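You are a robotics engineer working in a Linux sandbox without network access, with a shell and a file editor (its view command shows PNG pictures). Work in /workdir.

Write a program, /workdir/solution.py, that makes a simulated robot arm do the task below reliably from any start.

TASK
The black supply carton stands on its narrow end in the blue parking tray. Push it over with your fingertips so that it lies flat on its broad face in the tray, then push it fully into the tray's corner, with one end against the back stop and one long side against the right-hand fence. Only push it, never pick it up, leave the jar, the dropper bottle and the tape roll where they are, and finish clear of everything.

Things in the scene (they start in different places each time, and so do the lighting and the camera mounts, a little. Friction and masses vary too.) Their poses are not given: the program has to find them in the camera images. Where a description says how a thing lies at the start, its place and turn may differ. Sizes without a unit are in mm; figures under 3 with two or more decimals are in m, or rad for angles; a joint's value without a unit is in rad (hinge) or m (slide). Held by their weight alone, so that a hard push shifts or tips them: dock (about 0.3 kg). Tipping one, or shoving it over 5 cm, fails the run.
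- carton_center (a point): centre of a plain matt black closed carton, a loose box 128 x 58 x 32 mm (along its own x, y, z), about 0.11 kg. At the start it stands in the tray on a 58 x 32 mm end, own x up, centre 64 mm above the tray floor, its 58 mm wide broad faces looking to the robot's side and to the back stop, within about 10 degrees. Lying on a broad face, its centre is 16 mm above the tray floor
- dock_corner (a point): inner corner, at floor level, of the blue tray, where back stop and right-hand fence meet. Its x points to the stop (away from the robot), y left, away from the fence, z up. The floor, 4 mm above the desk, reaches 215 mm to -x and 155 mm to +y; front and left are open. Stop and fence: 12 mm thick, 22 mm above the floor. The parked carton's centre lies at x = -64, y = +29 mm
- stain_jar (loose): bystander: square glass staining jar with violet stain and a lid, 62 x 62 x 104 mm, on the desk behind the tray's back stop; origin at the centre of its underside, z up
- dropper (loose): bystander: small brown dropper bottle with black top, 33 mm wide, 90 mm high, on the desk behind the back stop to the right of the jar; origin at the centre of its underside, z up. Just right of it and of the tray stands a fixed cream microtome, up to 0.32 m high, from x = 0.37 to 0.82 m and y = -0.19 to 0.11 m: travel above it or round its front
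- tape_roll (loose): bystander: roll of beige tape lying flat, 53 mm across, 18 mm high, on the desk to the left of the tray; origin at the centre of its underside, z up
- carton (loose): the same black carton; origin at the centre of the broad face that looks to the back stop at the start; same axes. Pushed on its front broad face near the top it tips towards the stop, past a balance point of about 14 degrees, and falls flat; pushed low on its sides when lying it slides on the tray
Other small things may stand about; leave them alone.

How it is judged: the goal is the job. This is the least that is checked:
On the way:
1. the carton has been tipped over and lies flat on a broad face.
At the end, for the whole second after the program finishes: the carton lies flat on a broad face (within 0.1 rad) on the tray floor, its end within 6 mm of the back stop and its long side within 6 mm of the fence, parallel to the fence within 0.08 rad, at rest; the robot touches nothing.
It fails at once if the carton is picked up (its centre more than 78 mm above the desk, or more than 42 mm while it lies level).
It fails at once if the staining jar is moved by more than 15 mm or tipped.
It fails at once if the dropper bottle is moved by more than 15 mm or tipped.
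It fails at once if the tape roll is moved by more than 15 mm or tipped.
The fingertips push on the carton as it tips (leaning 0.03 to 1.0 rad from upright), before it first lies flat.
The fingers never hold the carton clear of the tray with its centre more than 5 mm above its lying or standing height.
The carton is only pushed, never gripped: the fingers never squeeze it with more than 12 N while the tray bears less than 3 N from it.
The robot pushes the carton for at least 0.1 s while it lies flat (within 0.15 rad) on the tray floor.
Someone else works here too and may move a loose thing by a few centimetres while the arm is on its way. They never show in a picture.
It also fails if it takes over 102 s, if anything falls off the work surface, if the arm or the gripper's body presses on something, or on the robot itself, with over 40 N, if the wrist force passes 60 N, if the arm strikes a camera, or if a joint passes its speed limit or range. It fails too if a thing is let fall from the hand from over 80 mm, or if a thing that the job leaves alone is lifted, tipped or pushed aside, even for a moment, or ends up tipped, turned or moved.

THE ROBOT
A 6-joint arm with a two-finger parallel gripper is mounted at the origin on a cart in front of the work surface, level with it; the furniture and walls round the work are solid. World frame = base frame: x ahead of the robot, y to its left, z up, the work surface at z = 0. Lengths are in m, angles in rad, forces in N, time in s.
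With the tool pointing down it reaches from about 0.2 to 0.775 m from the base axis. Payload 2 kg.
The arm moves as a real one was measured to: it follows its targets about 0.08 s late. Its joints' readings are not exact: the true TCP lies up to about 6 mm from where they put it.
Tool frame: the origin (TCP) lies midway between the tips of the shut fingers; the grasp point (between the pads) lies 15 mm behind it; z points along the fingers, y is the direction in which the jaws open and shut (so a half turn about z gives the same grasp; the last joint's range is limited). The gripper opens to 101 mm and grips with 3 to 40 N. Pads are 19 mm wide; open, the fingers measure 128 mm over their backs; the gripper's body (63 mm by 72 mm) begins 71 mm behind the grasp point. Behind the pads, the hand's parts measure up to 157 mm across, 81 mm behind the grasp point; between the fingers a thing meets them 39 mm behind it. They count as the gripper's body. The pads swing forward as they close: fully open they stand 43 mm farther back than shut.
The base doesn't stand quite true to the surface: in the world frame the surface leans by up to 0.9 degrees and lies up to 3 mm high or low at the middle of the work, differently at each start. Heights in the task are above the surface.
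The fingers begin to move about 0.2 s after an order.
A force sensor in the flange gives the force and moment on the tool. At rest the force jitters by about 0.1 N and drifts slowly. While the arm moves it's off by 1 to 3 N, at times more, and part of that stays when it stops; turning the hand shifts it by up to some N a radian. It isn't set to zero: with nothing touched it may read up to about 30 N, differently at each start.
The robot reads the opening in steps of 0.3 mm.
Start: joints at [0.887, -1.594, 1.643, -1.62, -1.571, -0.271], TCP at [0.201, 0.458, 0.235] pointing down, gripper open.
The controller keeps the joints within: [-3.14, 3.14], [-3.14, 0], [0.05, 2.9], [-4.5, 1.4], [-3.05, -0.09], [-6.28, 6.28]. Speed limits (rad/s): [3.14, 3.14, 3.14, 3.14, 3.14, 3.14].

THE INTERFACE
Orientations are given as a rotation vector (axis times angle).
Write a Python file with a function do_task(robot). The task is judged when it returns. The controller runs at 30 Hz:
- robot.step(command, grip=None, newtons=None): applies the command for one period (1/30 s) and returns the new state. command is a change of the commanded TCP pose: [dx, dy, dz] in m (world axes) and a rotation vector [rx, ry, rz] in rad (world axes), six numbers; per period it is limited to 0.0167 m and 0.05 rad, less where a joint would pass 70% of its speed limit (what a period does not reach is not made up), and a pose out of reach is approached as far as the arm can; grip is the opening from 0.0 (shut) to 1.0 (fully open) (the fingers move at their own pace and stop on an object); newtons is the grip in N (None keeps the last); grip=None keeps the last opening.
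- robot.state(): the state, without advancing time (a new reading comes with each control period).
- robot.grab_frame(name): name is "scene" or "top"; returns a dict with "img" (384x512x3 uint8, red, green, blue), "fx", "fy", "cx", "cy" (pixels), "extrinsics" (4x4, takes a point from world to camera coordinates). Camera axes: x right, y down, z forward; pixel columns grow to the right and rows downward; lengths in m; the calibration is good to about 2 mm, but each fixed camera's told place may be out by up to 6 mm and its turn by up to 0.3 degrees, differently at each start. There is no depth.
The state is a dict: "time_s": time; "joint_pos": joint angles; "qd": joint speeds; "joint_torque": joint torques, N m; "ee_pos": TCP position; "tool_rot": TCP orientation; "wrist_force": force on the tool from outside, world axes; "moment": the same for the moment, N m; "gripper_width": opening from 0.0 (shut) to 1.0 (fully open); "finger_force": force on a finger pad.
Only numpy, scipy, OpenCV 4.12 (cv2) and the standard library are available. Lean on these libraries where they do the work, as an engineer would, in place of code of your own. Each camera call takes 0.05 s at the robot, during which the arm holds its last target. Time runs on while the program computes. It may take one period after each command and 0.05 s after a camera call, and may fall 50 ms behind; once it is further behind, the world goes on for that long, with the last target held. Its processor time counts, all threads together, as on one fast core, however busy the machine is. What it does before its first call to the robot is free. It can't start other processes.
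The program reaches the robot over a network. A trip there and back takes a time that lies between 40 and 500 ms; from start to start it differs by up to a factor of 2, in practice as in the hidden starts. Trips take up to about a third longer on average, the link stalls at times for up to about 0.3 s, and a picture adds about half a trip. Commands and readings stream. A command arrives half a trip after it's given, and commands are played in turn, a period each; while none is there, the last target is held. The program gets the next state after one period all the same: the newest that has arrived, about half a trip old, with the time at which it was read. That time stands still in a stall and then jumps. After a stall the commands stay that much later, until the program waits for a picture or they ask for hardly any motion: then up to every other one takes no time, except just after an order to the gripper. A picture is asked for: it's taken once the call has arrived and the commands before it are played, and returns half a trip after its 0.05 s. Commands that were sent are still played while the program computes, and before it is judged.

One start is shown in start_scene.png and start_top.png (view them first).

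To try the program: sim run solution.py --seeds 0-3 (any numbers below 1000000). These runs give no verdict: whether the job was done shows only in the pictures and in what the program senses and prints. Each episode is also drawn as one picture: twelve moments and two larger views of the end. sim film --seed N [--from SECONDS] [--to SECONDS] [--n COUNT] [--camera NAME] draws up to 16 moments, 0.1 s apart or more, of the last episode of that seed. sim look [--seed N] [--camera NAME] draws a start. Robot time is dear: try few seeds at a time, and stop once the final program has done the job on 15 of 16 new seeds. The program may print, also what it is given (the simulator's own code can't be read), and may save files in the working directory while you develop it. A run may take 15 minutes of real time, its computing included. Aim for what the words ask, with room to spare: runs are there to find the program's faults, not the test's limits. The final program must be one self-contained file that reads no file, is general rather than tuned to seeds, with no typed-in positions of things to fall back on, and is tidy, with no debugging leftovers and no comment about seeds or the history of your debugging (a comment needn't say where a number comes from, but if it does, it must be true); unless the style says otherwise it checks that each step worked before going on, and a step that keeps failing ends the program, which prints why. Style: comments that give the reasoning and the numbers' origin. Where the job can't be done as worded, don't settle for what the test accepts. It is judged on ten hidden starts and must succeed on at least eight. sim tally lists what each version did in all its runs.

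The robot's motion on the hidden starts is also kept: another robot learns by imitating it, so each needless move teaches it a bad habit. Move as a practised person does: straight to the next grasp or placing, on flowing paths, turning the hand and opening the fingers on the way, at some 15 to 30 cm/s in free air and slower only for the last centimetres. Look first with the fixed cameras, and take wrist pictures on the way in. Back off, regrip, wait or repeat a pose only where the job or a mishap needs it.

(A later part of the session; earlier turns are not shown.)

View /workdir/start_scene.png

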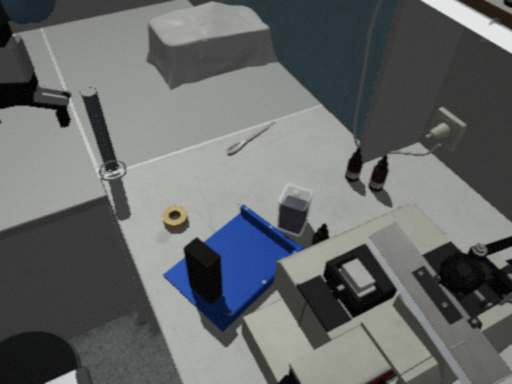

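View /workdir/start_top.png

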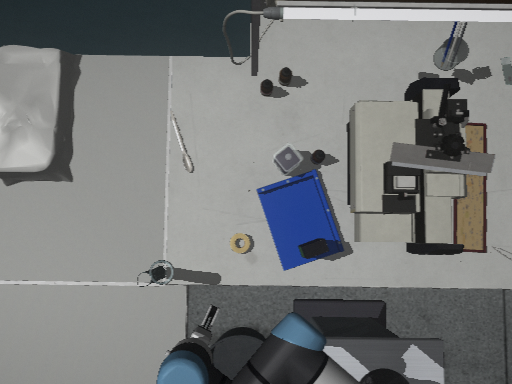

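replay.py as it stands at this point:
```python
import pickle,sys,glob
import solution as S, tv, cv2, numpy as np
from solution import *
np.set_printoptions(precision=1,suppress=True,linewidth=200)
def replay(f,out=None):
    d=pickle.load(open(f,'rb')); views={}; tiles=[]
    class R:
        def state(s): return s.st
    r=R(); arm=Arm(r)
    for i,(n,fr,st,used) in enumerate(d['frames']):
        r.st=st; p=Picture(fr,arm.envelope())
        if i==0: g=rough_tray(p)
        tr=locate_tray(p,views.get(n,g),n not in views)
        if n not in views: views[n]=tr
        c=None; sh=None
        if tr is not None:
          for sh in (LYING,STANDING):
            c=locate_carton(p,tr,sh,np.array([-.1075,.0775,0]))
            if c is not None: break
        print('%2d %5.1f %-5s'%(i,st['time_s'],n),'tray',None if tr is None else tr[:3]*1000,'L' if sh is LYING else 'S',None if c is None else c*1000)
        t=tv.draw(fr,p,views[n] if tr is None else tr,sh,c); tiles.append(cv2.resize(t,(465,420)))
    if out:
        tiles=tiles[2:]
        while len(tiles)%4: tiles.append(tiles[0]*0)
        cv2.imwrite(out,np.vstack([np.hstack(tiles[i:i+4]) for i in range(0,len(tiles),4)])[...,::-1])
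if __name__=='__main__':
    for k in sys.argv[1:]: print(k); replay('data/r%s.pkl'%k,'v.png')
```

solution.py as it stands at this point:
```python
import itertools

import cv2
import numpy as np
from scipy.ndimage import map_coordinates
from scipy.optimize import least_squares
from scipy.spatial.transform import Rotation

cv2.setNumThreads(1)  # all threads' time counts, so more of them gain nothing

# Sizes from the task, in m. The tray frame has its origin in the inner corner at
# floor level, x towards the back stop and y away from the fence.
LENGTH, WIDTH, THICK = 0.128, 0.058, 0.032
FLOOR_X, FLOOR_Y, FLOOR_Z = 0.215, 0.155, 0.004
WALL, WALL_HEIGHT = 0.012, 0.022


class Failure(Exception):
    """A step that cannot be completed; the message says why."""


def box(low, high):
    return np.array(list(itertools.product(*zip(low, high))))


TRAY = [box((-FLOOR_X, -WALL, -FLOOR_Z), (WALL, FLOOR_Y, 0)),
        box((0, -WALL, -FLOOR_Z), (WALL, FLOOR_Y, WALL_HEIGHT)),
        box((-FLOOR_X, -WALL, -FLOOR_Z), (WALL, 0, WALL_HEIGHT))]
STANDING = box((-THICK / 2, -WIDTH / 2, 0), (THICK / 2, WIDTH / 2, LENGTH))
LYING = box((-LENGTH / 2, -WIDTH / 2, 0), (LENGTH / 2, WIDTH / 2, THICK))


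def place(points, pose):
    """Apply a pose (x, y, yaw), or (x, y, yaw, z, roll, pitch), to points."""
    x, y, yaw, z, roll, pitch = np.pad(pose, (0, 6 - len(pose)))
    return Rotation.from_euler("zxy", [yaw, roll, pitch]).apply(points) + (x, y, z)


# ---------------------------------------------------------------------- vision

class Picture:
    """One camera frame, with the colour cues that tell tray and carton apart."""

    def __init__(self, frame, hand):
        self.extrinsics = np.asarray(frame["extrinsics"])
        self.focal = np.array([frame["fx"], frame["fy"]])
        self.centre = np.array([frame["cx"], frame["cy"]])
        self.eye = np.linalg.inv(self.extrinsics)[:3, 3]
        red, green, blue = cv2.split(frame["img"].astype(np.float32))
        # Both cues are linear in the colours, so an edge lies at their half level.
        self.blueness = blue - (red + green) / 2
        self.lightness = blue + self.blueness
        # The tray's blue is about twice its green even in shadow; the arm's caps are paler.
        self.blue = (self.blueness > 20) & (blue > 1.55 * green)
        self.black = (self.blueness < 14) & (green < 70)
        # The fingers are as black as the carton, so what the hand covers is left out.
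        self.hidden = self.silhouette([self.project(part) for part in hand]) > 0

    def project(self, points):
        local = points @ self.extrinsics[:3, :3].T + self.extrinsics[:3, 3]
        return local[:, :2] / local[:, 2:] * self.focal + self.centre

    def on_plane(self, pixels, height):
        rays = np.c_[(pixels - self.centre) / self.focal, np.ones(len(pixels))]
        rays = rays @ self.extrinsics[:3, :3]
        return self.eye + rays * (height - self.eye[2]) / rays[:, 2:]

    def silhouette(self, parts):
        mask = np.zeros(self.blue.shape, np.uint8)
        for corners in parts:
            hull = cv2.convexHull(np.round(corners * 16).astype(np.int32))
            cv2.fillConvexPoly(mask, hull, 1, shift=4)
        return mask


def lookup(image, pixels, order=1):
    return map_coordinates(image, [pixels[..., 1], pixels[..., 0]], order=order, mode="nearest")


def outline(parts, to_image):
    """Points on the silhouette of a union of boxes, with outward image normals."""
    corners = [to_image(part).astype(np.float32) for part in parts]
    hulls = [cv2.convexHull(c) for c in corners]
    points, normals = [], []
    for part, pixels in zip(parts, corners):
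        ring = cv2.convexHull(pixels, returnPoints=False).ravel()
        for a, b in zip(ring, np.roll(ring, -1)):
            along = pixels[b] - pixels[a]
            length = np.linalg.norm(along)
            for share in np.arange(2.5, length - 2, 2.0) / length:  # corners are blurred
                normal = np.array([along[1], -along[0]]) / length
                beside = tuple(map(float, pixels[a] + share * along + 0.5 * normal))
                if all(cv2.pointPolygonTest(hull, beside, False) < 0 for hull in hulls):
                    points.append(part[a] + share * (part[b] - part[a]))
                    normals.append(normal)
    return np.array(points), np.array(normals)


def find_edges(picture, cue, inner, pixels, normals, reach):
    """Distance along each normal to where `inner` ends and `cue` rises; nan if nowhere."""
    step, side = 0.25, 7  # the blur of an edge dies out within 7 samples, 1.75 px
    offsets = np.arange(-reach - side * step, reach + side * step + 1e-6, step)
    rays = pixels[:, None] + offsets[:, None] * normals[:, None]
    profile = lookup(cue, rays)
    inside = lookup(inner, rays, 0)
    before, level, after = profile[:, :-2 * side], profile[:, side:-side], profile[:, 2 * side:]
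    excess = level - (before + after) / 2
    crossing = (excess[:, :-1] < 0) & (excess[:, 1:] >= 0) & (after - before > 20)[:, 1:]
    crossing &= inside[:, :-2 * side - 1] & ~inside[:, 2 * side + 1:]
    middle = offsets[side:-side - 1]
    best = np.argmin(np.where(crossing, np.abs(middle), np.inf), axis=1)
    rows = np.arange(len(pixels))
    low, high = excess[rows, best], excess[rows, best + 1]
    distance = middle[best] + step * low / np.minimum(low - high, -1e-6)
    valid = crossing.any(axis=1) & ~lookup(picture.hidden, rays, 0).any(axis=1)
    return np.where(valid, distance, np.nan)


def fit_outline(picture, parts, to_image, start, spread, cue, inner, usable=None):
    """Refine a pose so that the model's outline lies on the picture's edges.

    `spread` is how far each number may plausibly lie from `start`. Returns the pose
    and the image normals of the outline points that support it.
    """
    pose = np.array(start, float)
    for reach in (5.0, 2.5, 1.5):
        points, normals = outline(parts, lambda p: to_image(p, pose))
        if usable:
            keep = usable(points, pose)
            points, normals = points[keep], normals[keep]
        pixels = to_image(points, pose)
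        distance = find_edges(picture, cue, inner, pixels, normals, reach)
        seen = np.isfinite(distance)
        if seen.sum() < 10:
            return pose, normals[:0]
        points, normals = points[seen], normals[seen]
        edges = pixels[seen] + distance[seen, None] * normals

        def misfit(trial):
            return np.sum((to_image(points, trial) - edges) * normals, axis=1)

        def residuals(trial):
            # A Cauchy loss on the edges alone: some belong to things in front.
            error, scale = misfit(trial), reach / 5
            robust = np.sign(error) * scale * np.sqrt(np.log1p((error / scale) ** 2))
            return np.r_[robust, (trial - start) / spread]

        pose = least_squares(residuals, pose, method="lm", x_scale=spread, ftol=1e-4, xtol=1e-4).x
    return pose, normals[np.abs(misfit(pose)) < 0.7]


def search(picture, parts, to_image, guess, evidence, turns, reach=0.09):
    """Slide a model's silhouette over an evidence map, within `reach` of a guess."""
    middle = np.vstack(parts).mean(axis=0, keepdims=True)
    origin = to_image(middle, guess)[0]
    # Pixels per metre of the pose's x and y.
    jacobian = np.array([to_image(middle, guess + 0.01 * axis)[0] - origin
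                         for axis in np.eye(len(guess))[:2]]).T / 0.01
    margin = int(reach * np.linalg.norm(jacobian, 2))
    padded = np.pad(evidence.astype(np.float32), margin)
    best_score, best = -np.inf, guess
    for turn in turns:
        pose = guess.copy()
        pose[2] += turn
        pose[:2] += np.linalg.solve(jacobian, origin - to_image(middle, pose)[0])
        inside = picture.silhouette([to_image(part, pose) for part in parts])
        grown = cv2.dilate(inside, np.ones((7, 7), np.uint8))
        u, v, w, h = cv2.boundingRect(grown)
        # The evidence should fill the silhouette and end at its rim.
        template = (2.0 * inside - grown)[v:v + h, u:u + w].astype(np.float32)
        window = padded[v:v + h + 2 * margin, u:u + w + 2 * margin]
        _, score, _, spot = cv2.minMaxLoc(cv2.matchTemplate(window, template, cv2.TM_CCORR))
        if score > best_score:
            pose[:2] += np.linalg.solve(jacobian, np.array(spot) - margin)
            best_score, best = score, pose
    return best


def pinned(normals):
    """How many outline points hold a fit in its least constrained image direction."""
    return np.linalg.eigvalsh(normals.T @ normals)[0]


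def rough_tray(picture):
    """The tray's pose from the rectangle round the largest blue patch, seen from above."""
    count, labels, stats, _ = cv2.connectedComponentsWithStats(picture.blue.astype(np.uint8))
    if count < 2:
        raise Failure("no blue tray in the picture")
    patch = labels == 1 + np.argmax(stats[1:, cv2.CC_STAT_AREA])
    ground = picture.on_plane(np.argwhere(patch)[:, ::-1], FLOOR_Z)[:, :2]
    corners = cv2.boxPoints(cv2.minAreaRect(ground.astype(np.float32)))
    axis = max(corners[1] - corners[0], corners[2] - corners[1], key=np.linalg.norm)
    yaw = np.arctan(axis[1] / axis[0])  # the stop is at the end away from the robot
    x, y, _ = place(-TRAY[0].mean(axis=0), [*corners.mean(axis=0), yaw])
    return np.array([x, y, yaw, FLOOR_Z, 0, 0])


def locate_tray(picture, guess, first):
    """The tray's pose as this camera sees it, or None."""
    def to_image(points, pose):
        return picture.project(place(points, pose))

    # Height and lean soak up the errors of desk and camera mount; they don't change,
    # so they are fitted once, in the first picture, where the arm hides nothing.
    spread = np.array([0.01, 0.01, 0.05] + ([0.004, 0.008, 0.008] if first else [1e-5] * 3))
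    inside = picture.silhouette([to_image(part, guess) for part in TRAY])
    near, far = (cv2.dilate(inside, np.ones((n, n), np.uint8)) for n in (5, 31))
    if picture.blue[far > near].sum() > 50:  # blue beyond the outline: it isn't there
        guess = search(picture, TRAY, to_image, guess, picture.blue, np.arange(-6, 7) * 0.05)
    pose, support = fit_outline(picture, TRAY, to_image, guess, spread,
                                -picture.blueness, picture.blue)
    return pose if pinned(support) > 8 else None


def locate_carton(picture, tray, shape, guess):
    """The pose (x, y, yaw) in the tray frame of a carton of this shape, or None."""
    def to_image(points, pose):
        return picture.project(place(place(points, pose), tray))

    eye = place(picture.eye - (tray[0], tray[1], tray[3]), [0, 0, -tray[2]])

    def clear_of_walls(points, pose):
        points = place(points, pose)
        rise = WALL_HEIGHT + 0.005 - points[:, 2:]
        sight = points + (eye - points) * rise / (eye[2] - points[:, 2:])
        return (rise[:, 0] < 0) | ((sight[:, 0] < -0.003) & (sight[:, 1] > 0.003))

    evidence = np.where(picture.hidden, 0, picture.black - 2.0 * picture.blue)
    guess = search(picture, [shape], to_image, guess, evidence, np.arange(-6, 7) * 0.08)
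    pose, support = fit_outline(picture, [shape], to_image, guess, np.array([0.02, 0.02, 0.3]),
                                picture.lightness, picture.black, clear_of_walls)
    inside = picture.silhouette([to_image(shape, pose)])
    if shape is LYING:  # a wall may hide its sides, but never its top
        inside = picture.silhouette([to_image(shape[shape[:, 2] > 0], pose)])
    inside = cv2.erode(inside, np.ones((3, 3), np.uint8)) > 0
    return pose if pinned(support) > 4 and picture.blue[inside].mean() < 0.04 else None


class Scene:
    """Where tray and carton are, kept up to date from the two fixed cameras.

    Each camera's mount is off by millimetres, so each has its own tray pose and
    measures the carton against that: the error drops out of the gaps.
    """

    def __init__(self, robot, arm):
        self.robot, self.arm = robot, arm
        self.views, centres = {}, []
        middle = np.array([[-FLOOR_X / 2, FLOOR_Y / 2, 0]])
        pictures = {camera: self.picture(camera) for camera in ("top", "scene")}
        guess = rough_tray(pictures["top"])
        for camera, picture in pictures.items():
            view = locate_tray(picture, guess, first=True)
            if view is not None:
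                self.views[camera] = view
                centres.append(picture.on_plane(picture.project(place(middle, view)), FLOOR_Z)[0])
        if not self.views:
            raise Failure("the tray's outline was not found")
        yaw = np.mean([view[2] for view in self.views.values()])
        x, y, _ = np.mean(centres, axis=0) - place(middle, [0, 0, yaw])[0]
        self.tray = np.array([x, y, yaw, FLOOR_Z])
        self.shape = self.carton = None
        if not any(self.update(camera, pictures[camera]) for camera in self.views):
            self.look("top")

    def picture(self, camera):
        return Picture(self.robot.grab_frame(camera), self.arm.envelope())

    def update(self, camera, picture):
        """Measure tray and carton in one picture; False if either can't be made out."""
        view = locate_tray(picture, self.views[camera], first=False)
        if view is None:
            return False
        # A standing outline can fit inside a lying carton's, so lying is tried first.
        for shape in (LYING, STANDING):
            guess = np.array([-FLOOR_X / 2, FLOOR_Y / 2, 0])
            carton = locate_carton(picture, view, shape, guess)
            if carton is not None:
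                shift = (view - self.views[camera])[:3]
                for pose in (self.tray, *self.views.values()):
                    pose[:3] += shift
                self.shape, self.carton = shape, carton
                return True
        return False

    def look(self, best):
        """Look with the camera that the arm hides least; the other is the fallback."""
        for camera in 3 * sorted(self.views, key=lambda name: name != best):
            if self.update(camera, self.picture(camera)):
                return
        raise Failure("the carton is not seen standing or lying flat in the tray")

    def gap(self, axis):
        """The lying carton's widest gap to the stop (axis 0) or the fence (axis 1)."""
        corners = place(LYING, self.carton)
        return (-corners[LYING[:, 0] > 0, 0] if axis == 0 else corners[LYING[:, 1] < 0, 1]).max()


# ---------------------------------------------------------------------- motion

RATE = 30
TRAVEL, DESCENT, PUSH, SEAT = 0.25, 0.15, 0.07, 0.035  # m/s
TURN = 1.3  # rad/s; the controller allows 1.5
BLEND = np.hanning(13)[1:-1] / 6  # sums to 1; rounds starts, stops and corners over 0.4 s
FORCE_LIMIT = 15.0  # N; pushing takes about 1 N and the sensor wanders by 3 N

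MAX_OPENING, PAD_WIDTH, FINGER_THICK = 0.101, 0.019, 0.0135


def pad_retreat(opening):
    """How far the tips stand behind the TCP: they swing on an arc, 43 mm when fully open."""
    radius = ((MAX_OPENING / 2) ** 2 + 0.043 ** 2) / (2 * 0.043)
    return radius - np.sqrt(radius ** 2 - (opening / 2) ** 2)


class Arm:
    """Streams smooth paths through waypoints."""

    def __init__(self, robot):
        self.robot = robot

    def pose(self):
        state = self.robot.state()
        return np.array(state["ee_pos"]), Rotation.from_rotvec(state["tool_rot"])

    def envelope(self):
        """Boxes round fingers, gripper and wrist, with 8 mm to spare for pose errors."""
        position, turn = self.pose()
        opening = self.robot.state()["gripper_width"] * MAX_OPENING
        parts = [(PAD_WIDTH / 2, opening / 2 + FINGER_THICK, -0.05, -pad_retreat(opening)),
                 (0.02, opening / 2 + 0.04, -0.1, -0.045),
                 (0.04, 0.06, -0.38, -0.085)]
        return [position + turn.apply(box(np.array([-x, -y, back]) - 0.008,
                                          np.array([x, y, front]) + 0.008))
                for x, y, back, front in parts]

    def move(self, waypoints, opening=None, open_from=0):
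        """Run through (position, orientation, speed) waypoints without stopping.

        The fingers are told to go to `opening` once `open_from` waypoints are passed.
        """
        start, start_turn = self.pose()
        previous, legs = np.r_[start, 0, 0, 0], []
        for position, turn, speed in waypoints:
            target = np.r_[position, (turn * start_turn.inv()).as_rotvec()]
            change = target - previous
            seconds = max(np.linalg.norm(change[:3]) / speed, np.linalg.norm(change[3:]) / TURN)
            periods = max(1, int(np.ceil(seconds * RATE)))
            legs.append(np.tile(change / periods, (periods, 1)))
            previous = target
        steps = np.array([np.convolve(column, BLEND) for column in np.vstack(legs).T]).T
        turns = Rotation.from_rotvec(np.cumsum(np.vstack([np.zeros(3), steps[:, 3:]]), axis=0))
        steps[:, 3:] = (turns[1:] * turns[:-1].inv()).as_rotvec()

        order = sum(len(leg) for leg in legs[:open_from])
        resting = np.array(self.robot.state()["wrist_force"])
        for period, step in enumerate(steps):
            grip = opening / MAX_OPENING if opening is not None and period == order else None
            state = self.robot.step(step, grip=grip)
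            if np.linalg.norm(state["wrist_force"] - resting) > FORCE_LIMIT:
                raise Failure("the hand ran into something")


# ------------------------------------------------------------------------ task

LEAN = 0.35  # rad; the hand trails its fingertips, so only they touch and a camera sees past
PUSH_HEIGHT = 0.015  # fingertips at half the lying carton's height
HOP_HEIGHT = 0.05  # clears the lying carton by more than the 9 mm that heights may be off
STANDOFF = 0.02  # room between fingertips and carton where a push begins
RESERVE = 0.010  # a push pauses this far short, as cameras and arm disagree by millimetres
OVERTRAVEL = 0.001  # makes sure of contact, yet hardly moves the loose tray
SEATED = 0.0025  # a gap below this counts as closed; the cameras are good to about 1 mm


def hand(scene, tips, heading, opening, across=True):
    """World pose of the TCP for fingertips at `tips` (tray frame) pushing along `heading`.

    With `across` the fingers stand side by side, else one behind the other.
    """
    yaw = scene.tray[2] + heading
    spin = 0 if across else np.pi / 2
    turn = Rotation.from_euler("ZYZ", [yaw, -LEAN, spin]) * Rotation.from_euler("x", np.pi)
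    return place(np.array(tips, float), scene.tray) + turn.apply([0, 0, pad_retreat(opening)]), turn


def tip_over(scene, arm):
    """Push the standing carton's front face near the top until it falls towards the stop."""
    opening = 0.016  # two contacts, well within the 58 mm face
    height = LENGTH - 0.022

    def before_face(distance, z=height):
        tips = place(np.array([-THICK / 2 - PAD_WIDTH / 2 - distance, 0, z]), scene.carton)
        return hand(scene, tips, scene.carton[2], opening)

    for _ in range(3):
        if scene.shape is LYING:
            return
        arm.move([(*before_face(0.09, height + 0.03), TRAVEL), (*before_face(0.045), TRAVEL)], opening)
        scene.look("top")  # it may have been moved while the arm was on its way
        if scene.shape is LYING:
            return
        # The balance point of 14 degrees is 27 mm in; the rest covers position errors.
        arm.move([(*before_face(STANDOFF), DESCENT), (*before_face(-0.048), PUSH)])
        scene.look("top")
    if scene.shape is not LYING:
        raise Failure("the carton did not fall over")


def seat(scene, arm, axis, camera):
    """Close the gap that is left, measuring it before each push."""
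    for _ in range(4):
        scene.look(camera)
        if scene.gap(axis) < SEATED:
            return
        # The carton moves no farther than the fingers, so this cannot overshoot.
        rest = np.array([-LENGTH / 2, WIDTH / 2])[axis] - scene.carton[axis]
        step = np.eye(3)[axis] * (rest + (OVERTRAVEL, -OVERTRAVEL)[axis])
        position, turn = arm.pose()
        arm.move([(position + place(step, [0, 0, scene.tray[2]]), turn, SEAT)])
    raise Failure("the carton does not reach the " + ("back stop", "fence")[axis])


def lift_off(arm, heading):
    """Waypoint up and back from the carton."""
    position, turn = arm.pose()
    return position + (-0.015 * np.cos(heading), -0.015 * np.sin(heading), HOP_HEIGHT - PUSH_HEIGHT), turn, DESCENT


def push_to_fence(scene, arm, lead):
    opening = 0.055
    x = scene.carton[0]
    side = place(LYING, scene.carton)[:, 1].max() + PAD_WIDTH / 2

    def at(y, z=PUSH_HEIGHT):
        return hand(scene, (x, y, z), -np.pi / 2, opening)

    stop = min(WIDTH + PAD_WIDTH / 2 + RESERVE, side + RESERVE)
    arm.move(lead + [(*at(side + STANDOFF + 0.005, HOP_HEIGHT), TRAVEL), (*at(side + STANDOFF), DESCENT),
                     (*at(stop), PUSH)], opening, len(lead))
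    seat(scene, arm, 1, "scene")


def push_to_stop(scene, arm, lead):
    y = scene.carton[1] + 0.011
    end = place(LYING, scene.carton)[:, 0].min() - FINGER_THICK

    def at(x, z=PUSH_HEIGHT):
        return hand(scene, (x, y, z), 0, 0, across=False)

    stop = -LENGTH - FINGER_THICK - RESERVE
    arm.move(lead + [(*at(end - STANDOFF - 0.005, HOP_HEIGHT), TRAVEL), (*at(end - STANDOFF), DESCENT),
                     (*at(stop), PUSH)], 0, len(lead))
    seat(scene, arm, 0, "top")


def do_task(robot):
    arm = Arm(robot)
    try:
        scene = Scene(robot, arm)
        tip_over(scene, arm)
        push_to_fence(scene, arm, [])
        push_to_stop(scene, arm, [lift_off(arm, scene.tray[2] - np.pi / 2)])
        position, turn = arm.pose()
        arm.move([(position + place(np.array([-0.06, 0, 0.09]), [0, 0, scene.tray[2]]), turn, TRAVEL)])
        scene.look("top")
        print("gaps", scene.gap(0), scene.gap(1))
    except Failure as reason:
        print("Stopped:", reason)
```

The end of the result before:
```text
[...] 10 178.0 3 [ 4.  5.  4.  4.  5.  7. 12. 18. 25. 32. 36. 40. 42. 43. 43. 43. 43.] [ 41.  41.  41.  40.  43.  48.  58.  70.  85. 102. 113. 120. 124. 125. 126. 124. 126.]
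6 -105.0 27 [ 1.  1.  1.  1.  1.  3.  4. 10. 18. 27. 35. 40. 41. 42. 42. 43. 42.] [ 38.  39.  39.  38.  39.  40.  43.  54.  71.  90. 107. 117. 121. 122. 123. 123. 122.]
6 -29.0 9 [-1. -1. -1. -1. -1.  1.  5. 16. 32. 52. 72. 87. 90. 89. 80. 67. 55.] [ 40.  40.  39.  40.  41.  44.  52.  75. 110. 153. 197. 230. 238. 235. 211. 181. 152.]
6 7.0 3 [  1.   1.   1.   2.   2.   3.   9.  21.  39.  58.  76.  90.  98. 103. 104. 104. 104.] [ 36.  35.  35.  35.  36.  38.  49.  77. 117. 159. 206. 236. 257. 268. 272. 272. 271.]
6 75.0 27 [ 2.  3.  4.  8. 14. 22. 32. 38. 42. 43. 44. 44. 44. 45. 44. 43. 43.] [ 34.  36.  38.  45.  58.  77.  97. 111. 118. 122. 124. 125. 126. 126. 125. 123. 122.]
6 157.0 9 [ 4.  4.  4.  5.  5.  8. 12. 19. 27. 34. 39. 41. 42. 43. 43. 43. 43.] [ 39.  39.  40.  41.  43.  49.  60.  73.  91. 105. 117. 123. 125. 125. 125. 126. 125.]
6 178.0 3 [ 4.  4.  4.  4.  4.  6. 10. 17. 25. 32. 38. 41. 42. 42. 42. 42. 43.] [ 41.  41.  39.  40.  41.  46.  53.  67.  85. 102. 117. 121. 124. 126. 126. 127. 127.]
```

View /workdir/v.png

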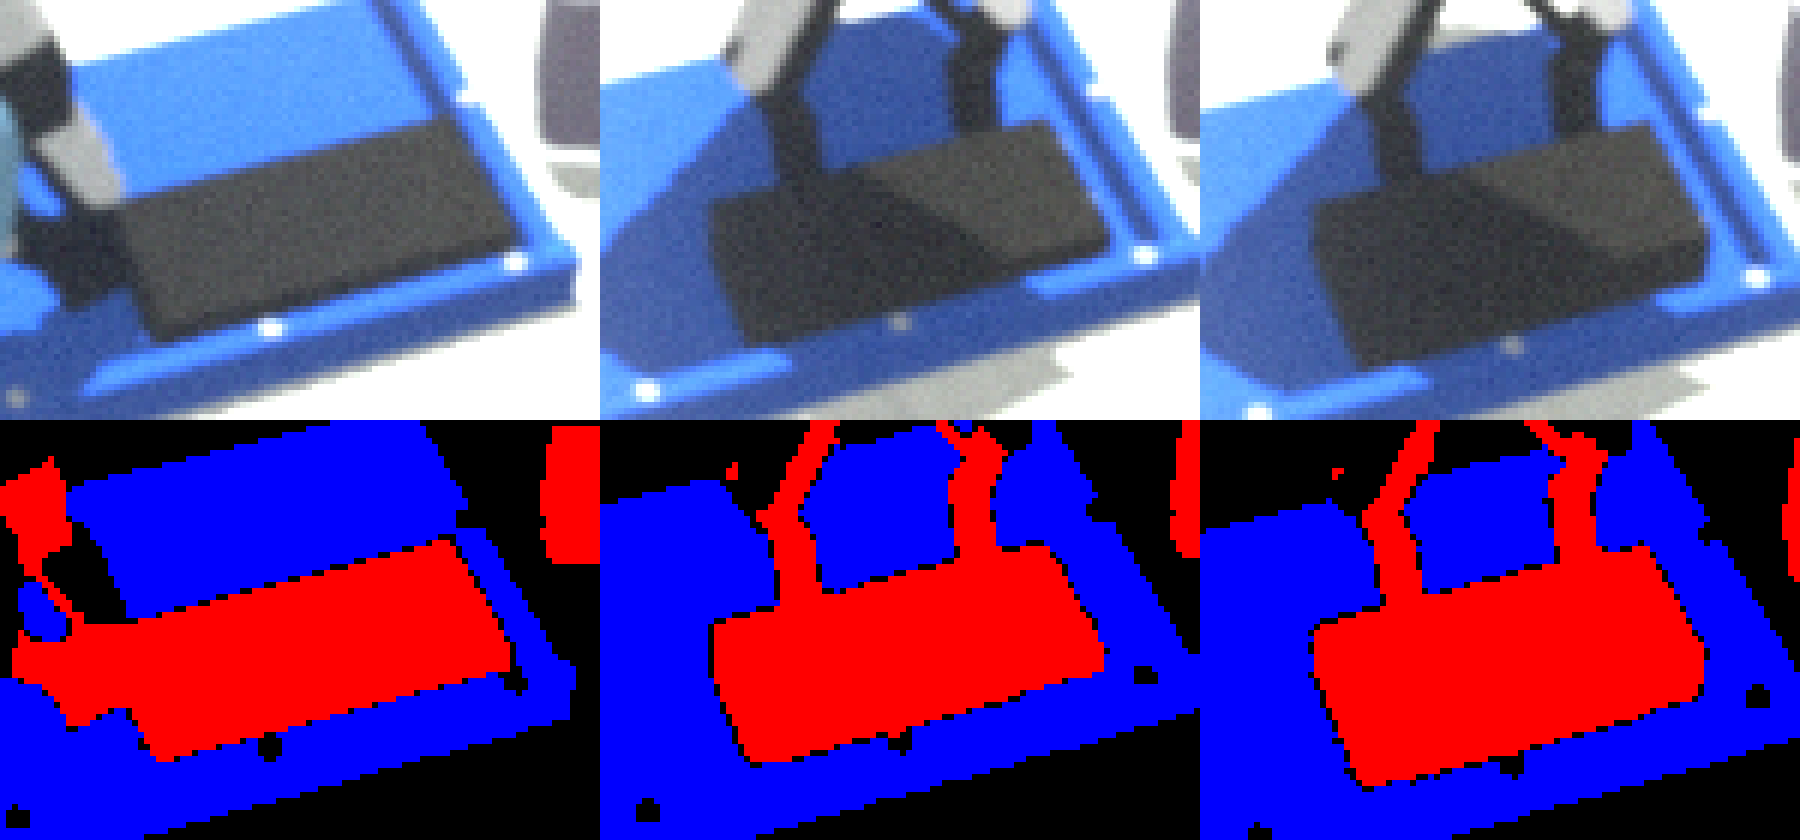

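```bash
cd /workdir; cat > solution.py <<'E'
"""Tip the carton over, slide it against the tray's fence, then along it to the stop.

The tray is loose and gives way at a force within the wrist sensor's error, so the
pushes are ended by sight: each pauses a little short, a camera measures the gap
that is left, and the fingers move on by just that much.
"""
import itertools

import cv2
import numpy as np
from scipy.ndimage import map_coordinates
from scipy.optimize import least_squares
from scipy.spatial.transform import Rotation

# Sizes from the task, in m. The tray frame has its origin in the inner corner at
# floor level, x towards the back stop and y away from the fence.
LENGTH, WIDTH, THICK = 0.128, 0.058, 0.032
FLOOR_X, FLOOR_Y, FLOOR_Z = 0.215, 0.155, 0.004
WALL, WALL_HEIGHT = 0.012, 0.022
MAX_OPENING, PAD_WIDTH, PAD_SWING = 0.101, 0.019, 0.043
FINGER_THICK = (0.128 - MAX_OPENING) / 2

STOP, FENCE = 0, 1  # each wall by the tray axis that meets it
WALL_NAME = {STOP: "back stop", FENCE: "fence"}


class Failure(Exception):
    """A step that cannot be completed; the message says why."""


def box(low, high):
    return np.array(list(itertools.product(*zip(low, high))))


TRAY = [box((-FLOOR_X, -WALL, -FLOOR_Z), (WALL, FLOOR_Y, 0)),
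        box((0, -WALL, -FLOOR_Z), (WALL, FLOOR_Y, WALL_HEIGHT)),
        box((-FLOOR_X, -WALL, -FLOOR_Z), (WALL, 0, WALL_HEIGHT))]
TRAY_MIDDLE = np.array([-FLOOR_X / 2, FLOOR_Y / 2, 0])
STANDING = box((-THICK / 2, -WIDTH / 2, 0), (THICK / 2, WIDTH / 2, LENGTH))
LYING = box((-LENGTH / 2, -WIDTH / 2, 0), (LENGTH / 2, WIDTH / 2, THICK))


def place(points, pose):
    """Apply a pose (x, y, yaw, z, roll, pitch) to points; numbers left out are 0."""
    x, y, yaw, z, roll, pitch = np.pad(pose, (0, 6 - len(pose)))
    return Rotation.from_euler("zxy", [yaw, roll, pitch]).apply(points) + (x, y, z)


# ---------------------------------------------------------------------- vision

class Picture:
    """One camera frame, with the colour cues that tell tray and carton apart."""

    def __init__(self, frame):
        self.extrinsics = np.asarray(frame["extrinsics"])
        self.focal = np.array([frame["fx"], frame["fy"]])
        self.centre = np.array([frame["cx"], frame["cy"]])
        self.eye = np.linalg.inv(self.extrinsics)[:3, 3]
        red, green, blue = cv2.split(frame["img"].astype(np.float32))
        # About 90 on the lit tray, 40 in shadow and 0 on desk and carton. It is
        # linear in the colours, so a blurred edge lies at its half level.
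        self.blueness = blue - (red + green) / 2
        # The tray has nearly twice as much blue as green; the arm's caps are paler.
        self.blue = (self.blueness > 20) & (blue > 1.5 * green)
        self.black = (self.blueness < 16) & (green < 80)

    def project(self, points):
        local = points @ self.extrinsics[:3, :3].T + self.extrinsics[:3, 3]
        return local[..., :2] / local[..., 2:] * self.focal + self.centre

    def on_plane(self, pixels, height):
        rays = np.insert((pixels - self.centre) / self.focal, 2, 1, axis=-1)
        rays = rays @ self.extrinsics[:3, :3]
        return self.eye + rays * (height - self.eye[2]) / rays[..., 2:]

    def silhouette(self, parts):
        """Mask of boxes given by their corners' pixels."""
        mask = np.zeros(self.blue.shape, np.uint8)
        for corners in parts:
            hull = cv2.convexHull(np.round(corners * 16).astype(np.int32))
            cv2.fillConvexPoly(mask, hull, 1, shift=4)
        return mask


def outline(parts, pose, to_image):
    """Model points 2 px apart on the silhouette of some boxes, with outward image normals."""
    corners = [to_image(part, pose).astype(np.float32) for part in parts]
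    hulls = [cv2.convexHull(pixels) for pixels in corners]
    points, normals = [], []
    for part, pixels in zip(parts, corners):
        ring = cv2.convexHull(pixels, returnPoints=False).ravel()
        for a, b in zip(ring, np.roll(ring, -1)):
            along = pixels[b] - pixels[a]
            length = np.linalg.norm(along)
            for share in np.arange(2.5, length - 2, 2.0) / length:  # corners are blurred
                normal = np.array([along[1], -along[0]]) / length
                beside = tuple(map(float, pixels[a] + share * along + 0.5 * normal))
                if all(cv2.pointPolygonTest(hull, beside, False) < 0 for hull in hulls):
                    points.append(part[a] + share * (part[b] - part[a]))
                    normals.append(normal)
    return np.array(points), np.array(normals)


def find_edges(cue, inner, pixels, normals, reach):
    """Distance along each normal to where `inner` ends and `cue` rises; nan if nowhere."""
    step, side = 0.25, 7  # an edge's blur dies out within 7 steps to each side
    offsets = np.arange(-reach - side * step, reach + (side + 0.5) * step, step)
    rays = pixels[:, None] + offsets[:, None] * normals[:, None]
    rays = [rays[..., 1], rays[..., 0]]
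    profile = map_coordinates(cue, rays, order=1)
    inside = map_coordinates(inner, rays, order=0)
    before, level, after = profile[:, :-2 * side], profile[:, side:-side], profile[:, 2 * side:]
    excess = level - (before + after) / 2
    crossing = (excess[:, :-1] < 0) & (excess[:, 1:] >= 0) & (after - before > 18)[:, 1:]
    crossing &= inside[:, :-2 * side - 1] & ~inside[:, 2 * side + 1:]
    middle = offsets[side:-side - 1]
    nearest = np.argmin(np.where(crossing, np.abs(middle), np.inf), axis=1)
    rows = np.arange(len(pixels))
    low, high = excess[rows, nearest], excess[rows, nearest + 1]
    distance = middle[nearest] + step * low / np.minimum(low - high, -1e-6)
    return np.where(crossing.any(axis=1), distance, np.nan)


def fit_outline(parts, start, spread, to_image, cue, inner, usable=None):
    """Refine a pose so that the model's outline lies on the picture's edges.

    `spread` is how far each number may plausibly lie from `start`. Returns the pose
    and how many outline points hold it in its least constrained image direction.
    """
    pose = start
    for reach in (5.0, 2.5, 1.5):
        points, normals = outline(parts, pose, to_image)
        pixels = to_image(points, pose)
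        distance = find_edges(cue, inner, pixels, normals, reach)
        seen = np.isfinite(distance) & (usable(points, pose) if usable else True)
        if seen.sum() < 10:
            return pose, 0
        points, normals = points[seen], normals[seen]
        edges = pixels[seen] + distance[seen, None] * normals

        def misfit(trial):
            return np.sum((to_image(points, trial) - edges) * normals, axis=1)

        def residuals(trial):
            # Cauchy loss on the edges alone: some belong to the arm or the microtome.
            error, scale = misfit(trial), reach / 5
            robust = np.sign(error) * scale * np.sqrt(np.log1p((error / scale) ** 2))
            return np.r_[robust, (trial - start) / spread]

        pose = least_squares(residuals, pose, method="lm", x_scale=spread, ftol=1e-4).x
    support = normals[np.abs(misfit(pose)) < 0.7]
    return pose, np.linalg.eigvalsh(support.T @ support)[0]


def search(picture, parts, guess, to_image, evidence, turns, reach=0.1):
    """Slide a model's silhouette over an evidence map, within `reach` of a guess."""
    middle = np.vstack(parts).mean(axis=0)
    origin = to_image(middle, guess)
    pixels_per_metre = np.array([to_image(middle, guess + 0.01 * axis) - origin
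                                 for axis in np.eye(len(guess))[:2]]).T / 0.01
    margin = int(reach * np.linalg.norm(pixels_per_metre, 2))
    padded = np.pad(evidence.astype(np.float32), margin)
    best_score, best = -np.inf, guess
    for turn in turns:
        pose = guess.copy()
        pose[2] += turn
        pose[:2] += np.linalg.solve(pixels_per_metre, origin - to_image(middle, pose))
        inside = picture.silhouette([to_image(part, pose) for part in parts])
        grown = cv2.dilate(inside, np.ones((7, 7), np.uint8))
        u, v, w, h = cv2.boundingRect(grown)
        # The evidence should fill the silhouette and end at its rim.
        template = (2.0 * inside - grown)[v:v + h, u:u + w].astype(np.float32)
        window = padded[v:v + h + 2 * margin, u:u + w + 2 * margin]
        _, score, _, spot = cv2.minMaxLoc(cv2.matchTemplate(window, template, cv2.TM_CCORR))
        if score > best_score:
            pose[:2] += np.linalg.solve(pixels_per_metre, np.array(spot) - margin)
            best_score, best = score, pose
    return best


def rough_tray(picture):
    """The tray's pose from the rectangle round the largest blue patch, seen from above."""
    count, labels, stats, _ = cv2.connectedComponentsWithStats(picture.blue.astype(np.uint8))
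    if count < 2:
        raise Failure("there is no blue tray in the picture")
    patch = labels == 1 + np.argmax(stats[1:, cv2.CC_STAT_AREA])
    ground = picture.on_plane(np.argwhere(patch)[:, ::-1], FLOOR_Z)[:, :2]
    corners = cv2.boxPoints(cv2.minAreaRect(ground.astype(np.float32)))
    axis = max(corners[1] - corners[0], corners[2] - corners[1], key=np.linalg.norm)
    yaw = np.arctan(axis[1] / axis[0])  # the stop is at the end away from the robot
    x, y, _ = place(-TRAY[0].mean(axis=0), [*corners.mean(axis=0), yaw])
    return np.array([x, y, yaw, FLOOR_Z, 0, 0])


def locate_tray(picture, guess, first=False):
    """The tray's pose as this camera sees it, or None."""
    def to_image(points, pose):
        return picture.project(place(points, pose))

    # Height and lean soak up the errors of desk and camera mount. They don't change,
    # so they are fitted only in the first picture, where the arm hides nothing.
    spread = np.array([0.01, 0.01, 0.05] + ([0.004, 0.008, 0.008] if first else [1e-5] * 3))
    inside = picture.silhouette([to_image(part, guess) for part in TRAY])
    near, far = (cv2.dilate(inside, np.ones((n, n), np.uint8)) for n in (5, 31))
    if picture.blue[far > near].sum() > 50:  # blue beyond the outline: the guess is off
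        guess = search(picture, TRAY, guess, to_image, picture.blue, np.arange(-6, 7) * 0.05)
    pose, support = fit_outline(TRAY, guess, spread, to_image, -picture.blueness, picture.blue)
    return pose if support > 8 else None


def locate_carton(picture, tray, shape):
    """The pose (x, y, yaw) in the tray frame of a carton of this shape, or None."""
    def to_image(points, pose):
        return picture.project(place(place(points, pose), tray))

    eye = place(picture.eye - tray[[0, 1, 3]], [0, 0, -tray[2]])

    def clear_of_walls(points, pose):
        # Near a wall's top edge, that edge would be taken for the carton's.
        points = place(points, pose)
        rise = WALL_HEIGHT + 0.005 - points[:, 2:]
        sight = points + (eye - points) * rise / (eye[2] - points[:, 2:])
        return (rise[:, 0] < 0) | ((sight[:, 0] < -0.003) & (sight[:, 1] > 0.003))

    evidence = picture.black - 2.0 * picture.blue
    guess = search(picture, [shape], TRAY_MIDDLE, to_image, evidence, np.arange(-7, 8) * 0.08)
    pose, support = fit_outline([shape], guess, np.array([0.02, 0.02, 0.3]), to_image,
                                picture.blueness, picture.black, clear_of_walls)
    # No blue may show through the part of the carton that is higher than the walls.
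    upper = np.maximum(shape, (-np.inf, -np.inf, THICK))
    core = cv2.erode(picture.silhouette([to_image(upper, pose)]), np.ones((3, 3), np.uint8)) > 0
    return pose if support > 4 and picture.blue[core].mean() < 0.04 else None


class Scene:
    """Where tray and carton are, kept up to date from the two fixed cameras.

    Each camera's mount is off by millimetres, so each keeps its own view of the tray
    and measures the carton against that: the error drops out of the gaps. The arm
    steers by the mean of the two views.
    """

    def __init__(self, robot):
        self.robot = robot
        self.views, middles = {}, []
        pictures = {camera: Picture(robot.grab_frame(camera)) for camera in ("top", "scene")}
        guess = rough_tray(pictures["top"])
        for camera, picture in pictures.items():
            view = locate_tray(picture, guess, first=True)
            if view is not None:
                self.views[camera] = view
                middles.append(picture.on_plane(picture.project(place(TRAY_MIDDLE, view)), FLOOR_Z))
        if not self.views:
            raise Failure("the tray's outline was not found")
        yaw = np.mean([view[2] for view in self.views.values()])
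        x, y, _ = np.mean(middles, axis=0) - place(TRAY_MIDDLE, [0, 0, yaw])
        self.tray = np.array([x, y, yaw, FLOOR_Z])
        self.shape = self.carton = None
        if not any(self.update(camera, pictures[camera]) for camera in self.views):
            self.look("top")

    def update(self, camera, picture):
        """Measure tray and carton in one picture; False if either can't be made out."""
        view = locate_tray(picture, self.views[camera])
        if view is None:
            return False
        # From above, a standing outline also fits a lying carton's end, so lying goes first.
        for shape in (LYING, STANDING):
            carton = locate_carton(picture, view, shape)
            if carton is not None:
                shift = (view - self.views[camera])[:3]
                for pose in (self.tray, *self.views.values()):
                    pose[:3] += shift
                self.shape, self.carton = shape, carton
                return True
        return False

    def look(self, best):
        """Look with the camera that the arm hides least; the other is the fallback."""
        for camera in 3 * sorted(self.views, key=lambda name: name != best):
            if self.update(camera, Picture(self.robot.grab_frame(camera))):
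                return
        raise Failure("the carton is not seen standing or lying flat in the tray")

    def gap(self, wall):
        """The lying carton's gap to a wall, at whichever corner it is wider."""
        corners = place(LYING, self.carton)
        if wall == STOP:
            return -corners[LYING[:, 0] > 0, 0].min()
        return corners[LYING[:, 1] < 0, 1].max()


# ---------------------------------------------------------------------- motion

RATE = 30
TRAVEL, DESCENT, PUSH, SEAT = 0.25, 0.15, 0.08, 0.04  # m/s
TURN = 1.3  # rad/s; the controller allows 1.5
BLEND = np.hanning(13)[1:-1] / 6  # sums to 1; rounds starts, stops and corners over 0.4 s
FORCE_LIMIT = 15.0  # N; a push takes about 1 N and the sensor wanders by a few


class Arm:
    """Streams smooth paths through waypoints."""

    def __init__(self, robot):
        self.robot = robot

    def pose(self):
        state = self.robot.state()
        return np.array(state["ee_pos"]), Rotation.from_rotvec(state["tool_rot"])

    def backed_off(self, distance, speed):
        """A waypoint back along the fingers: up and, as the hand leans, off the carton."""
        position, turn = self.pose()
        return position - turn.apply([0, 0, distance]), turn, speed

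    def move(self, waypoints, opening=None, open_after=0):
        """Run through (position, orientation, speed) waypoints without stopping.

        The fingers are sent to `opening` once `open_after` waypoints are passed.
        """
        start, start_turn = self.pose()
        previous, legs = np.r_[start, 0, 0, 0], []
        for position, turn, speed in waypoints:
            target = np.r_[position, (turn * start_turn.inv()).as_rotvec()]
            change = target - previous
            seconds = max(np.linalg.norm(change[:3]) / speed, np.linalg.norm(change[3:]) / TURN)
            periods = max(1, int(np.ceil(seconds * RATE)))
            legs.append(np.tile(change / periods, (periods, 1)))
            previous = target
        steps = np.array([np.convolve(column, BLEND) for column in np.vstack(legs).T]).T
        turns = Rotation.from_rotvec(np.cumsum(np.vstack([np.zeros(3), steps[:, 3:]]), axis=0))
        steps[:, 3:] = (turns[1:] * turns[:-1].inv()).as_rotvec()

        grip_period = None if opening is None else sum(map(len, legs[:open_after]))
        resting = self.force(self.robot.state())
        for period, step in enumerate(steps):
            grip = opening / MAX_OPENING if period == grip_period else None
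            state = self.robot.step(step, grip=grip)
            if np.linalg.norm(self.force(state) - resting) > FORCE_LIMIT:
                # The news is up to a trip old, so retrace the last 0.7 s.
                for undone in steps[period::-1][:20]:
                    self.robot.step(-undone)
                raise Failure("the hand ran into something")

    @staticmethod
    def force(state):
        """The wrist force in tool axes, where the sensor's offset stays put."""
        return Rotation.from_rotvec(state["tool_rot"]).inv().apply(state["wrist_force"])


# ------------------------------------------------------------------------ task

LEAN = 0.35  # rad; the hand trails its fingertips, so only they touch and a camera sees past
PUSH_HEIGHT = 0.015  # halfway up the lying carton, as heights may be off by 9 mm
HOP_HEIGHT = 0.05  # clears the lying carton by twice that
STANDOFF = 0.02  # room between fingertips and carton where a push begins
RESERVE = 0.010  # a push pauses this far short: cameras and arm may each be off by 6 mm
OVERTRAVEL = 0.001  # makes sure of contact, yet hardly moves the loose tray
PARKED = 0.0035  # the 6 mm allowed, less 1 px of the top camera


def hand(scene, tips, heading, spin, opening):
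    """World pose of the TCP for fingertips at `tips` pushing along `heading` (tray frame).

    At a `spin` of 0 or pi the fingers stand side by side, at pi/2 one behind the other.
    """
    turn = (Rotation.from_euler("ZYZ", [scene.tray[2] + heading, -LEAN, spin])
            * Rotation.from_euler("x", np.pi))
    # The pads draw back as they open; their path is taken to be an arc.
    radius = ((MAX_OPENING / 2) ** 2 + PAD_SWING ** 2) / (2 * PAD_SWING)
    drawn_back = radius - np.sqrt(radius ** 2 - (opening / 2) ** 2)
    return place(tips, scene.tray) + turn.apply([0, 0, drawn_back]), turn


def tip_over(scene, arm):
    """Push the standing carton's front face near the top until it falls towards the stop."""
    opening = 0.016  # two contacts, both well within the 58 mm face
    height = LENGTH - 0.022

    def before_face(distance, z=height):
        tips = place([-THICK / 2 - PAD_WIDTH / 2 - distance, 0, z], scene.carton)
        return hand(scene, tips, scene.carton[2], 0, opening)

    arm.move([(*before_face(0.09, height + 0.03), TRAVEL), (*before_face(0.045), TRAVEL)], opening)
    scene.look("top")  # it may have been moved while the arm was on its way
    if scene.shape is STANDING:
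        # The balance point of 14 degrees is 27 mm in; the rest covers position errors.
        arm.move([(*before_face(STANDOFF), DESCENT), (*before_face(-0.048), PUSH)])
        scene.look("top")


def slide(scene, arm, wall):
    """Push the lying carton against a wall."""
    x, y, _ = scene.carton
    corners = place(LYING, scene.carton)
    if wall == FENCE:
        # Two fingertips far apart square the carton up as it goes. The arm then hangs
        # over the tray, so the gap is seen from the side.
        heading, spin, opening, camera = -np.pi / 2, np.pi, 0.055, "scene"
        touching = np.array([x, corners[:, 1].max() + PAD_WIDTH / 2, PUSH_HEIGHT])
        seated = np.array([x, WIDTH + PAD_WIDTH / 2, PUSH_HEIGHT])
    else:
        # The fence guides it now, so the hand needn't turn: shut fingers, pushing left
        # of the middle, keep the carton's nose against the fence.
        heading, spin, opening, camera = 0, np.pi / 2, 0, "top"
        touching = np.array([corners[:, 0].min() - FINGER_THICK, y + 0.011, PUSH_HEIGHT])
        seated = np.array([-LENGTH - FINGER_THICK, y + 0.011, PUSH_HEIGHT])
    forward = np.array([np.cos(heading), np.sin(heading), 0])
    start = touching - STANDOFF * forward
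    above = start - 0.005 * forward + (0, 0, HOP_HEIGHT - PUSH_HEIGHT)
    pause = seated - RESERVE * forward

    # Shutting makes the fingers longer, so a low hand rises first.
    low = arm.pose()[0][2] < HOP_HEIGHT
    rise = [arm.backed_off(0.04, DESCENT)] if low else []
    path = [(*hand(scene, tips, heading, spin, opening), speed)
            for tips, speed in ((above, TRAVEL), (start, DESCENT), (pause, PUSH))]
    arm.move(rise + path, opening, open_after=len(rise))

    # The carton moves no farther than the fingers, so moving them by the measured gap
    # cannot shove the tray. After each push more of what is left is measuring error.
    scene.look(camera)
    for closed in (0.001, 0.002, 0.003, 0.003):
        if scene.shape is not LYING or scene.gap(wall) < closed:
            return
        left = np.array([-LENGTH / 2, WIDTH / 2]) - scene.carton[:2]
        step = forward * (left @ forward[:2] + OVERTRAVEL)
        position, turn = arm.pose()
        arm.move([(position + place(step, [0, 0, scene.tray[2]]), turn, SEAT)])
        scene.look(camera)


def park(scene, arm):
    """Take whichever step the last look calls for, until the carton is in the corner."""
    tries = {}

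    def attempt(aim):
        tries[aim] = tries.get(aim, 0) + 1
        if tries[aim] > 3:
            raise Failure(f"three tries failed to {aim}")

    withdrawn = False
    while True:
        if scene.shape is STANDING:
            attempt("tip the carton over")
            tip_over(scene, arm)
            withdrawn = False
        elif open_walls := [wall for wall in (FENCE, STOP) if scene.gap(wall) > PARKED]:
            attempt(f"bring the carton against the {WALL_NAME[open_walls[0]]}")
            slide(scene, arm, open_walls[0])
            withdrawn = False
        elif not withdrawn:
            arm.move([arm.backed_off(0.1, TRAVEL)])
            scene.look("top")
            withdrawn = True
        else:
            return


def do_task(robot):
    try:
        scene = Scene(robot)
        park(scene, Arm(robot))
    except Failure as reason:
        print(f"Stopped: {reason}.")
    else:
        print(f"Parked: {1000 * scene.gap(STOP):.1f} mm from the stop, "
              f"{1000 * scene.gap(FENCE):.1f} mm from the fence.")
E
cat > replay.py <<'E'
import pickle,sys,glob
import solution as S, cv2, numpy as np
from solution import *
np.set_printoptions(precision=1,suppress=True,linewidth=200)
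def draw(fr,pic,tray,shape,c):
    K=4;im=cv2.resize((255*(fr['img']/255.)**0.7).astype(np.uint8),None,fx=K,fy=K,interpolation=cv2.INTER_CUBIC)
    L=[(TRAY,tray,lambda p,q:pic.project(place(p,q)),(255,0,0))]
    if c is not None: L.append(([shape],c,lambda p,q:pic.project(place(place(p,q),tray)),(0,255,0)))
    for parts,ps,f,col in L:
        for q in f(outline(parts,ps,f)[0],ps): cv2.circle(im,tuple(np.round((q+.5)*K-.5).astype(int).tolist()),2,col,-1)
    u,v=(pic.project(place(np.array([-.11,.07,.03]),tray))*K).astype(int)
    return cv2.resize(im[v-280:v+280,u-310:u+310],(372,336),interpolation=cv2.INTER_AREA)
sup=[]; fo=S.fit_outline
def f2(*a,**k):
    r=fo(*a,**k); sup.append(round(float(r[1]),1)); return r
S.fit_outline=f2
def replay(f,quiet=False):
    d=pickle.load(open(f,'rb')); views={}; tiles=[]
    for i,(n,fr,st,used) in enumerate(d['frames']):
        p=Picture(fr); sup.clear()
        if i==0: g=rough_tray(p)
        tr=locate_tray(p,views.get(n,g),n not in views)
        if tr is not None: views[n]=tr
        c=None; sh=None
        if tr is not None:
          for sh in (LYING,STANDING):
            c=locate_carton(p,tr,sh)
            if c is not None: break
        if not quiet: print('%2d %5.1f %-5s'%(i,st['time_s'],n),'*' if used else ' ','tray',None if tr is None else tr[:3]*1000,'L' if sh is LYING else 'S',None if c is None else c*1000,sup)
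        tiles.append(draw(fr,p,views[n] if tr is None else tr,sh,c))
    return tiles
def sheet(tiles,n=5):
    while len(tiles)%n: tiles.append(tiles[0]*0)
    cv2.imwrite('v.png',np.vstack([np.hstack(tiles[i:i+n]) for i in range(0,len(tiles),n)])[...,::-1])
if __name__=='__main__':
    for k in sys.argv[1:]: print(k); t=replay('data/r%s.pkl'%k)
    sheet(t[2:])
E
python3 replay.py 356258
python3 - <<'E'
import pickle,numpy as np,sys
sys.path.insert(0,'/workdir')
from solution import *
d=pickle.load(open('/workdir/data/r356258.pkl','rb'))
np.set_printoptions(precision=2,suppress=True)
for st,cmd,c,g in d['log'][::12]: print('%.2f'%st['time_s'],Arm.force(st),'%.2f'%st['gripper_width'],st['joint_pos'])
E
```

```text
356258
 0   0.3 top   * tray [ 659.2  218.  -192.9] S [-162.1   81.7   59.6] [56.0, 0.0, 10.0]
 1   0.7 scene * tray [ 656.   221.7 -195. ] S [-162.2   83.9   49.6] [52.3, 0.0, 6.8]
 2   2.8 top   * tray [ 659.2  217.9 -193. ] S [-162.1   81.7   60.1] [56.0, 8.0, 10.0]
 3   3.2 scene   tray [ 655.9  221.7 -195.2] S [-162.1   84.    46.5] [53.2, 0.0, 6.8]
 4   5.2 top   * tray [ 659.2  217.8 -193.9] L [-79.9  87.9  57.3] [39.0, 9.0]
 5   5.6 scene   tray [ 656.   221.8 -195.8] L [-80.6  87.8  47.9] [52.4, 21.9]
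 6   9.0 scene * tray [ 656.2  221.8 -195.2] L [-83.1  39.3  -6.3] [52.2, 17.2]
 7   9.4 top     tray [ 659.4  218.  -193.2] L [-83.8  39.5   3.1] [12.0, 6.0]
 8   9.9 top   * tray [ 659.4  218.1 -193.1] L [-83.7  39.6   6.1] [12.0, 6.0]
 9  10.3 scene   tray [ 656.2  221.9 -195.1] L [-83.1  38.9  -5.8] [54.0, 17.2]
10  11.4 scene * tray [ 656.1  221.5 -196.2] L [-83.3  28.6  -6.7] [52.2, 15.3]
11  11.8 top     tray [ 659.2  217.3 -195.4] L [-83.8  28.7   1.6] [17.0, 5.0]
12  12.3 top   * tray [ 659.2  217.3 -195.7] L [-83.8  28.8   2.9] [17.0, 5.0]
13  12.7 scene   tray [ 655.9  221.  -198.3] L [-83.2  28.5  -0.5] [51.3, 15.3]
14  16.9 top   * tray [ 659.1  217.1 -196.6] L [-72.2  28.7   0.3] [41.0, 14.0]
15  17.3 scene   tray [ 655.7  221.  -198.4] L [-68.4  28.1   1. ] [33.7, 9.0]
16  18.4 top   * tray [ 660.5  217.1 -193.5] L [-62.9  28.6  -1.9] [42.0, 14.0]
17  18.7 scene   tray [ 657.3  221.  -195.8] L [-63.3  28.1   3.5] [31.7, 11.7]
18  19.9 top   * tray [ 660.6  217.2 -193.4] L [-63.3  28.5  -2.6] [49.0, 18.0]
19  20.4 scene   tray [ 657.4  220.9 -195.5] L [-63.3  28.2   0.9] [53.1, 15.6]
0.78 [ 7.09  0.52 10.71] 1.00 [ 0.89 -1.59  1.64 -1.62 -1.57 -0.27]
1.16 [ 7.55 -0.2  10.4 ] 1.00 [ 0.88 -1.6   1.65 -1.63 -1.57 -0.26]
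1.57 [ 6.1  -1.57 10.59] 0.58 [ 0.78 -1.66  1.81 -1.82 -1.62  0.01]
1.97 [ 6.31 -0.39 11.36] 0.16 [ 0.67 -1.66  1.96 -2.08 -1.71  0.39]
3.25 [ 4.41 -1.95 10.71] 0.16 [ 0.54 -1.5   2.01 -2.36 -1.79  0.65]
3.62 [ 3.64 -1.82 10.99] 0.16 [ 0.54 -1.5   2.01 -2.36 -1.79  0.64]
4.03 [ 4.01 -2.33 10.14] 0.16 [ 0.5  -1.46  1.96 -2.37 -1.78  0.6 ]
4.45 [ 4.42 -2.41 11.17] 0.16 [ 0.47 -1.41  1.92 -2.37 -1.77  0.57]
5.73 [ 4.35 -1.92 10.44] 0.16 [ 0.43 -1.36  1.86 -2.36 -1.76  0.54]
6.13 [ 3.54 -0.9  10.06] 0.19 [ 0.44 -1.35  1.84 -2.35 -1.77  0.58]
6.51 [ 2.41 -0.94 10.47] 0.54 [ 0.5  -1.2   1.66 -2.18 -1.88  1.08]
6.92 [ 2.72 -2.36  8.79] 0.54 [ 0.53 -1.01  1.35 -1.88 -1.92  1.67]
7.33 [ 1.55 -4.62  9.24] 0.54 [ 0.51 -0.8   1.02 -1.59 -1.86  2.18]
7.73 [ 0.65 -3.06  9.76] 0.54 [ 0.49 -0.75  1.03 -1.62 -1.84  2.29]
8.12 [ 1.25 -2.95  9.32] 0.54 [ 0.46 -0.8   1.12 -1.67 -1.85  2.26]
8.53 [ 0.59 -3.08 10.04] 0.54 [ 0.44 -0.85  1.21 -1.71 -1.85  2.23]
10.67 [ 1.36 -3.61  9.27] 0.54 [ 0.42 -0.88  1.26 -1.74 -1.85  2.22]
12.82 [ 0.79 -3.09  9.74] 0.54 [ 0.41 -0.9   1.29 -1.76 -1.86  2.2 ]
13.22 [ 2.17 -3.3  11.07] 0.54 [ 0.41 -0.9   1.28 -1.75 -1.86  2.2 ]
13.63 [ 1.54 -3.55 10.53] 0.33 [ 0.44 -0.92  1.24 -1.69 -1.89  2.06]
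14.03 [ 2.59 -3.87  9.74] -0.00 [ 0.5  -0.98  1.38 -1.81 -1.99  1.61]
14.40 [ 4.85 -5.21 10.72] -0.00 [ 0.53 -1.07  1.55 -1.98 -2.05  1.14]
14.82 [ 4.26 -5.89  9.39] -0.00 [ 0.55 -1.17  1.76 -2.22 -2.05  0.56]
15.18 [ 6.6  -5.56  9.82] -0.00 [ 0.54 -1.26  1.9  -2.39 -2.    0.07]
15.61 [ 7.26 -2.75 10.94] -0.00 [ 0.48 -1.36  2.03 -2.52 -1.88 -0.53]
16.02 [ 6.04 -3.19 10.05] -0.00 [ 0.43 -1.39  2.1  -2.57 -1.77 -0.97]
16.40 [ 6.02 -3.84 10.25] -0.00 [ 0.4  -1.33  2.09 -2.63 -1.77 -1.  ]
17.68 [ 6.84 -3.89 10.58] -0.00 [ 0.39 -1.31  2.07 -2.63 -1.76 -1.02]
18.95 [ 6.48 -3.96 10.3 ] -0.00 [ 0.38 -1.29  2.05 -2.62 -1.76 -1.03]
19.34 [ 6.15 -3.45 13.83] -0.00 [ 0.39 -1.35  2.05 -2.57 -1.76 -1.01]
```

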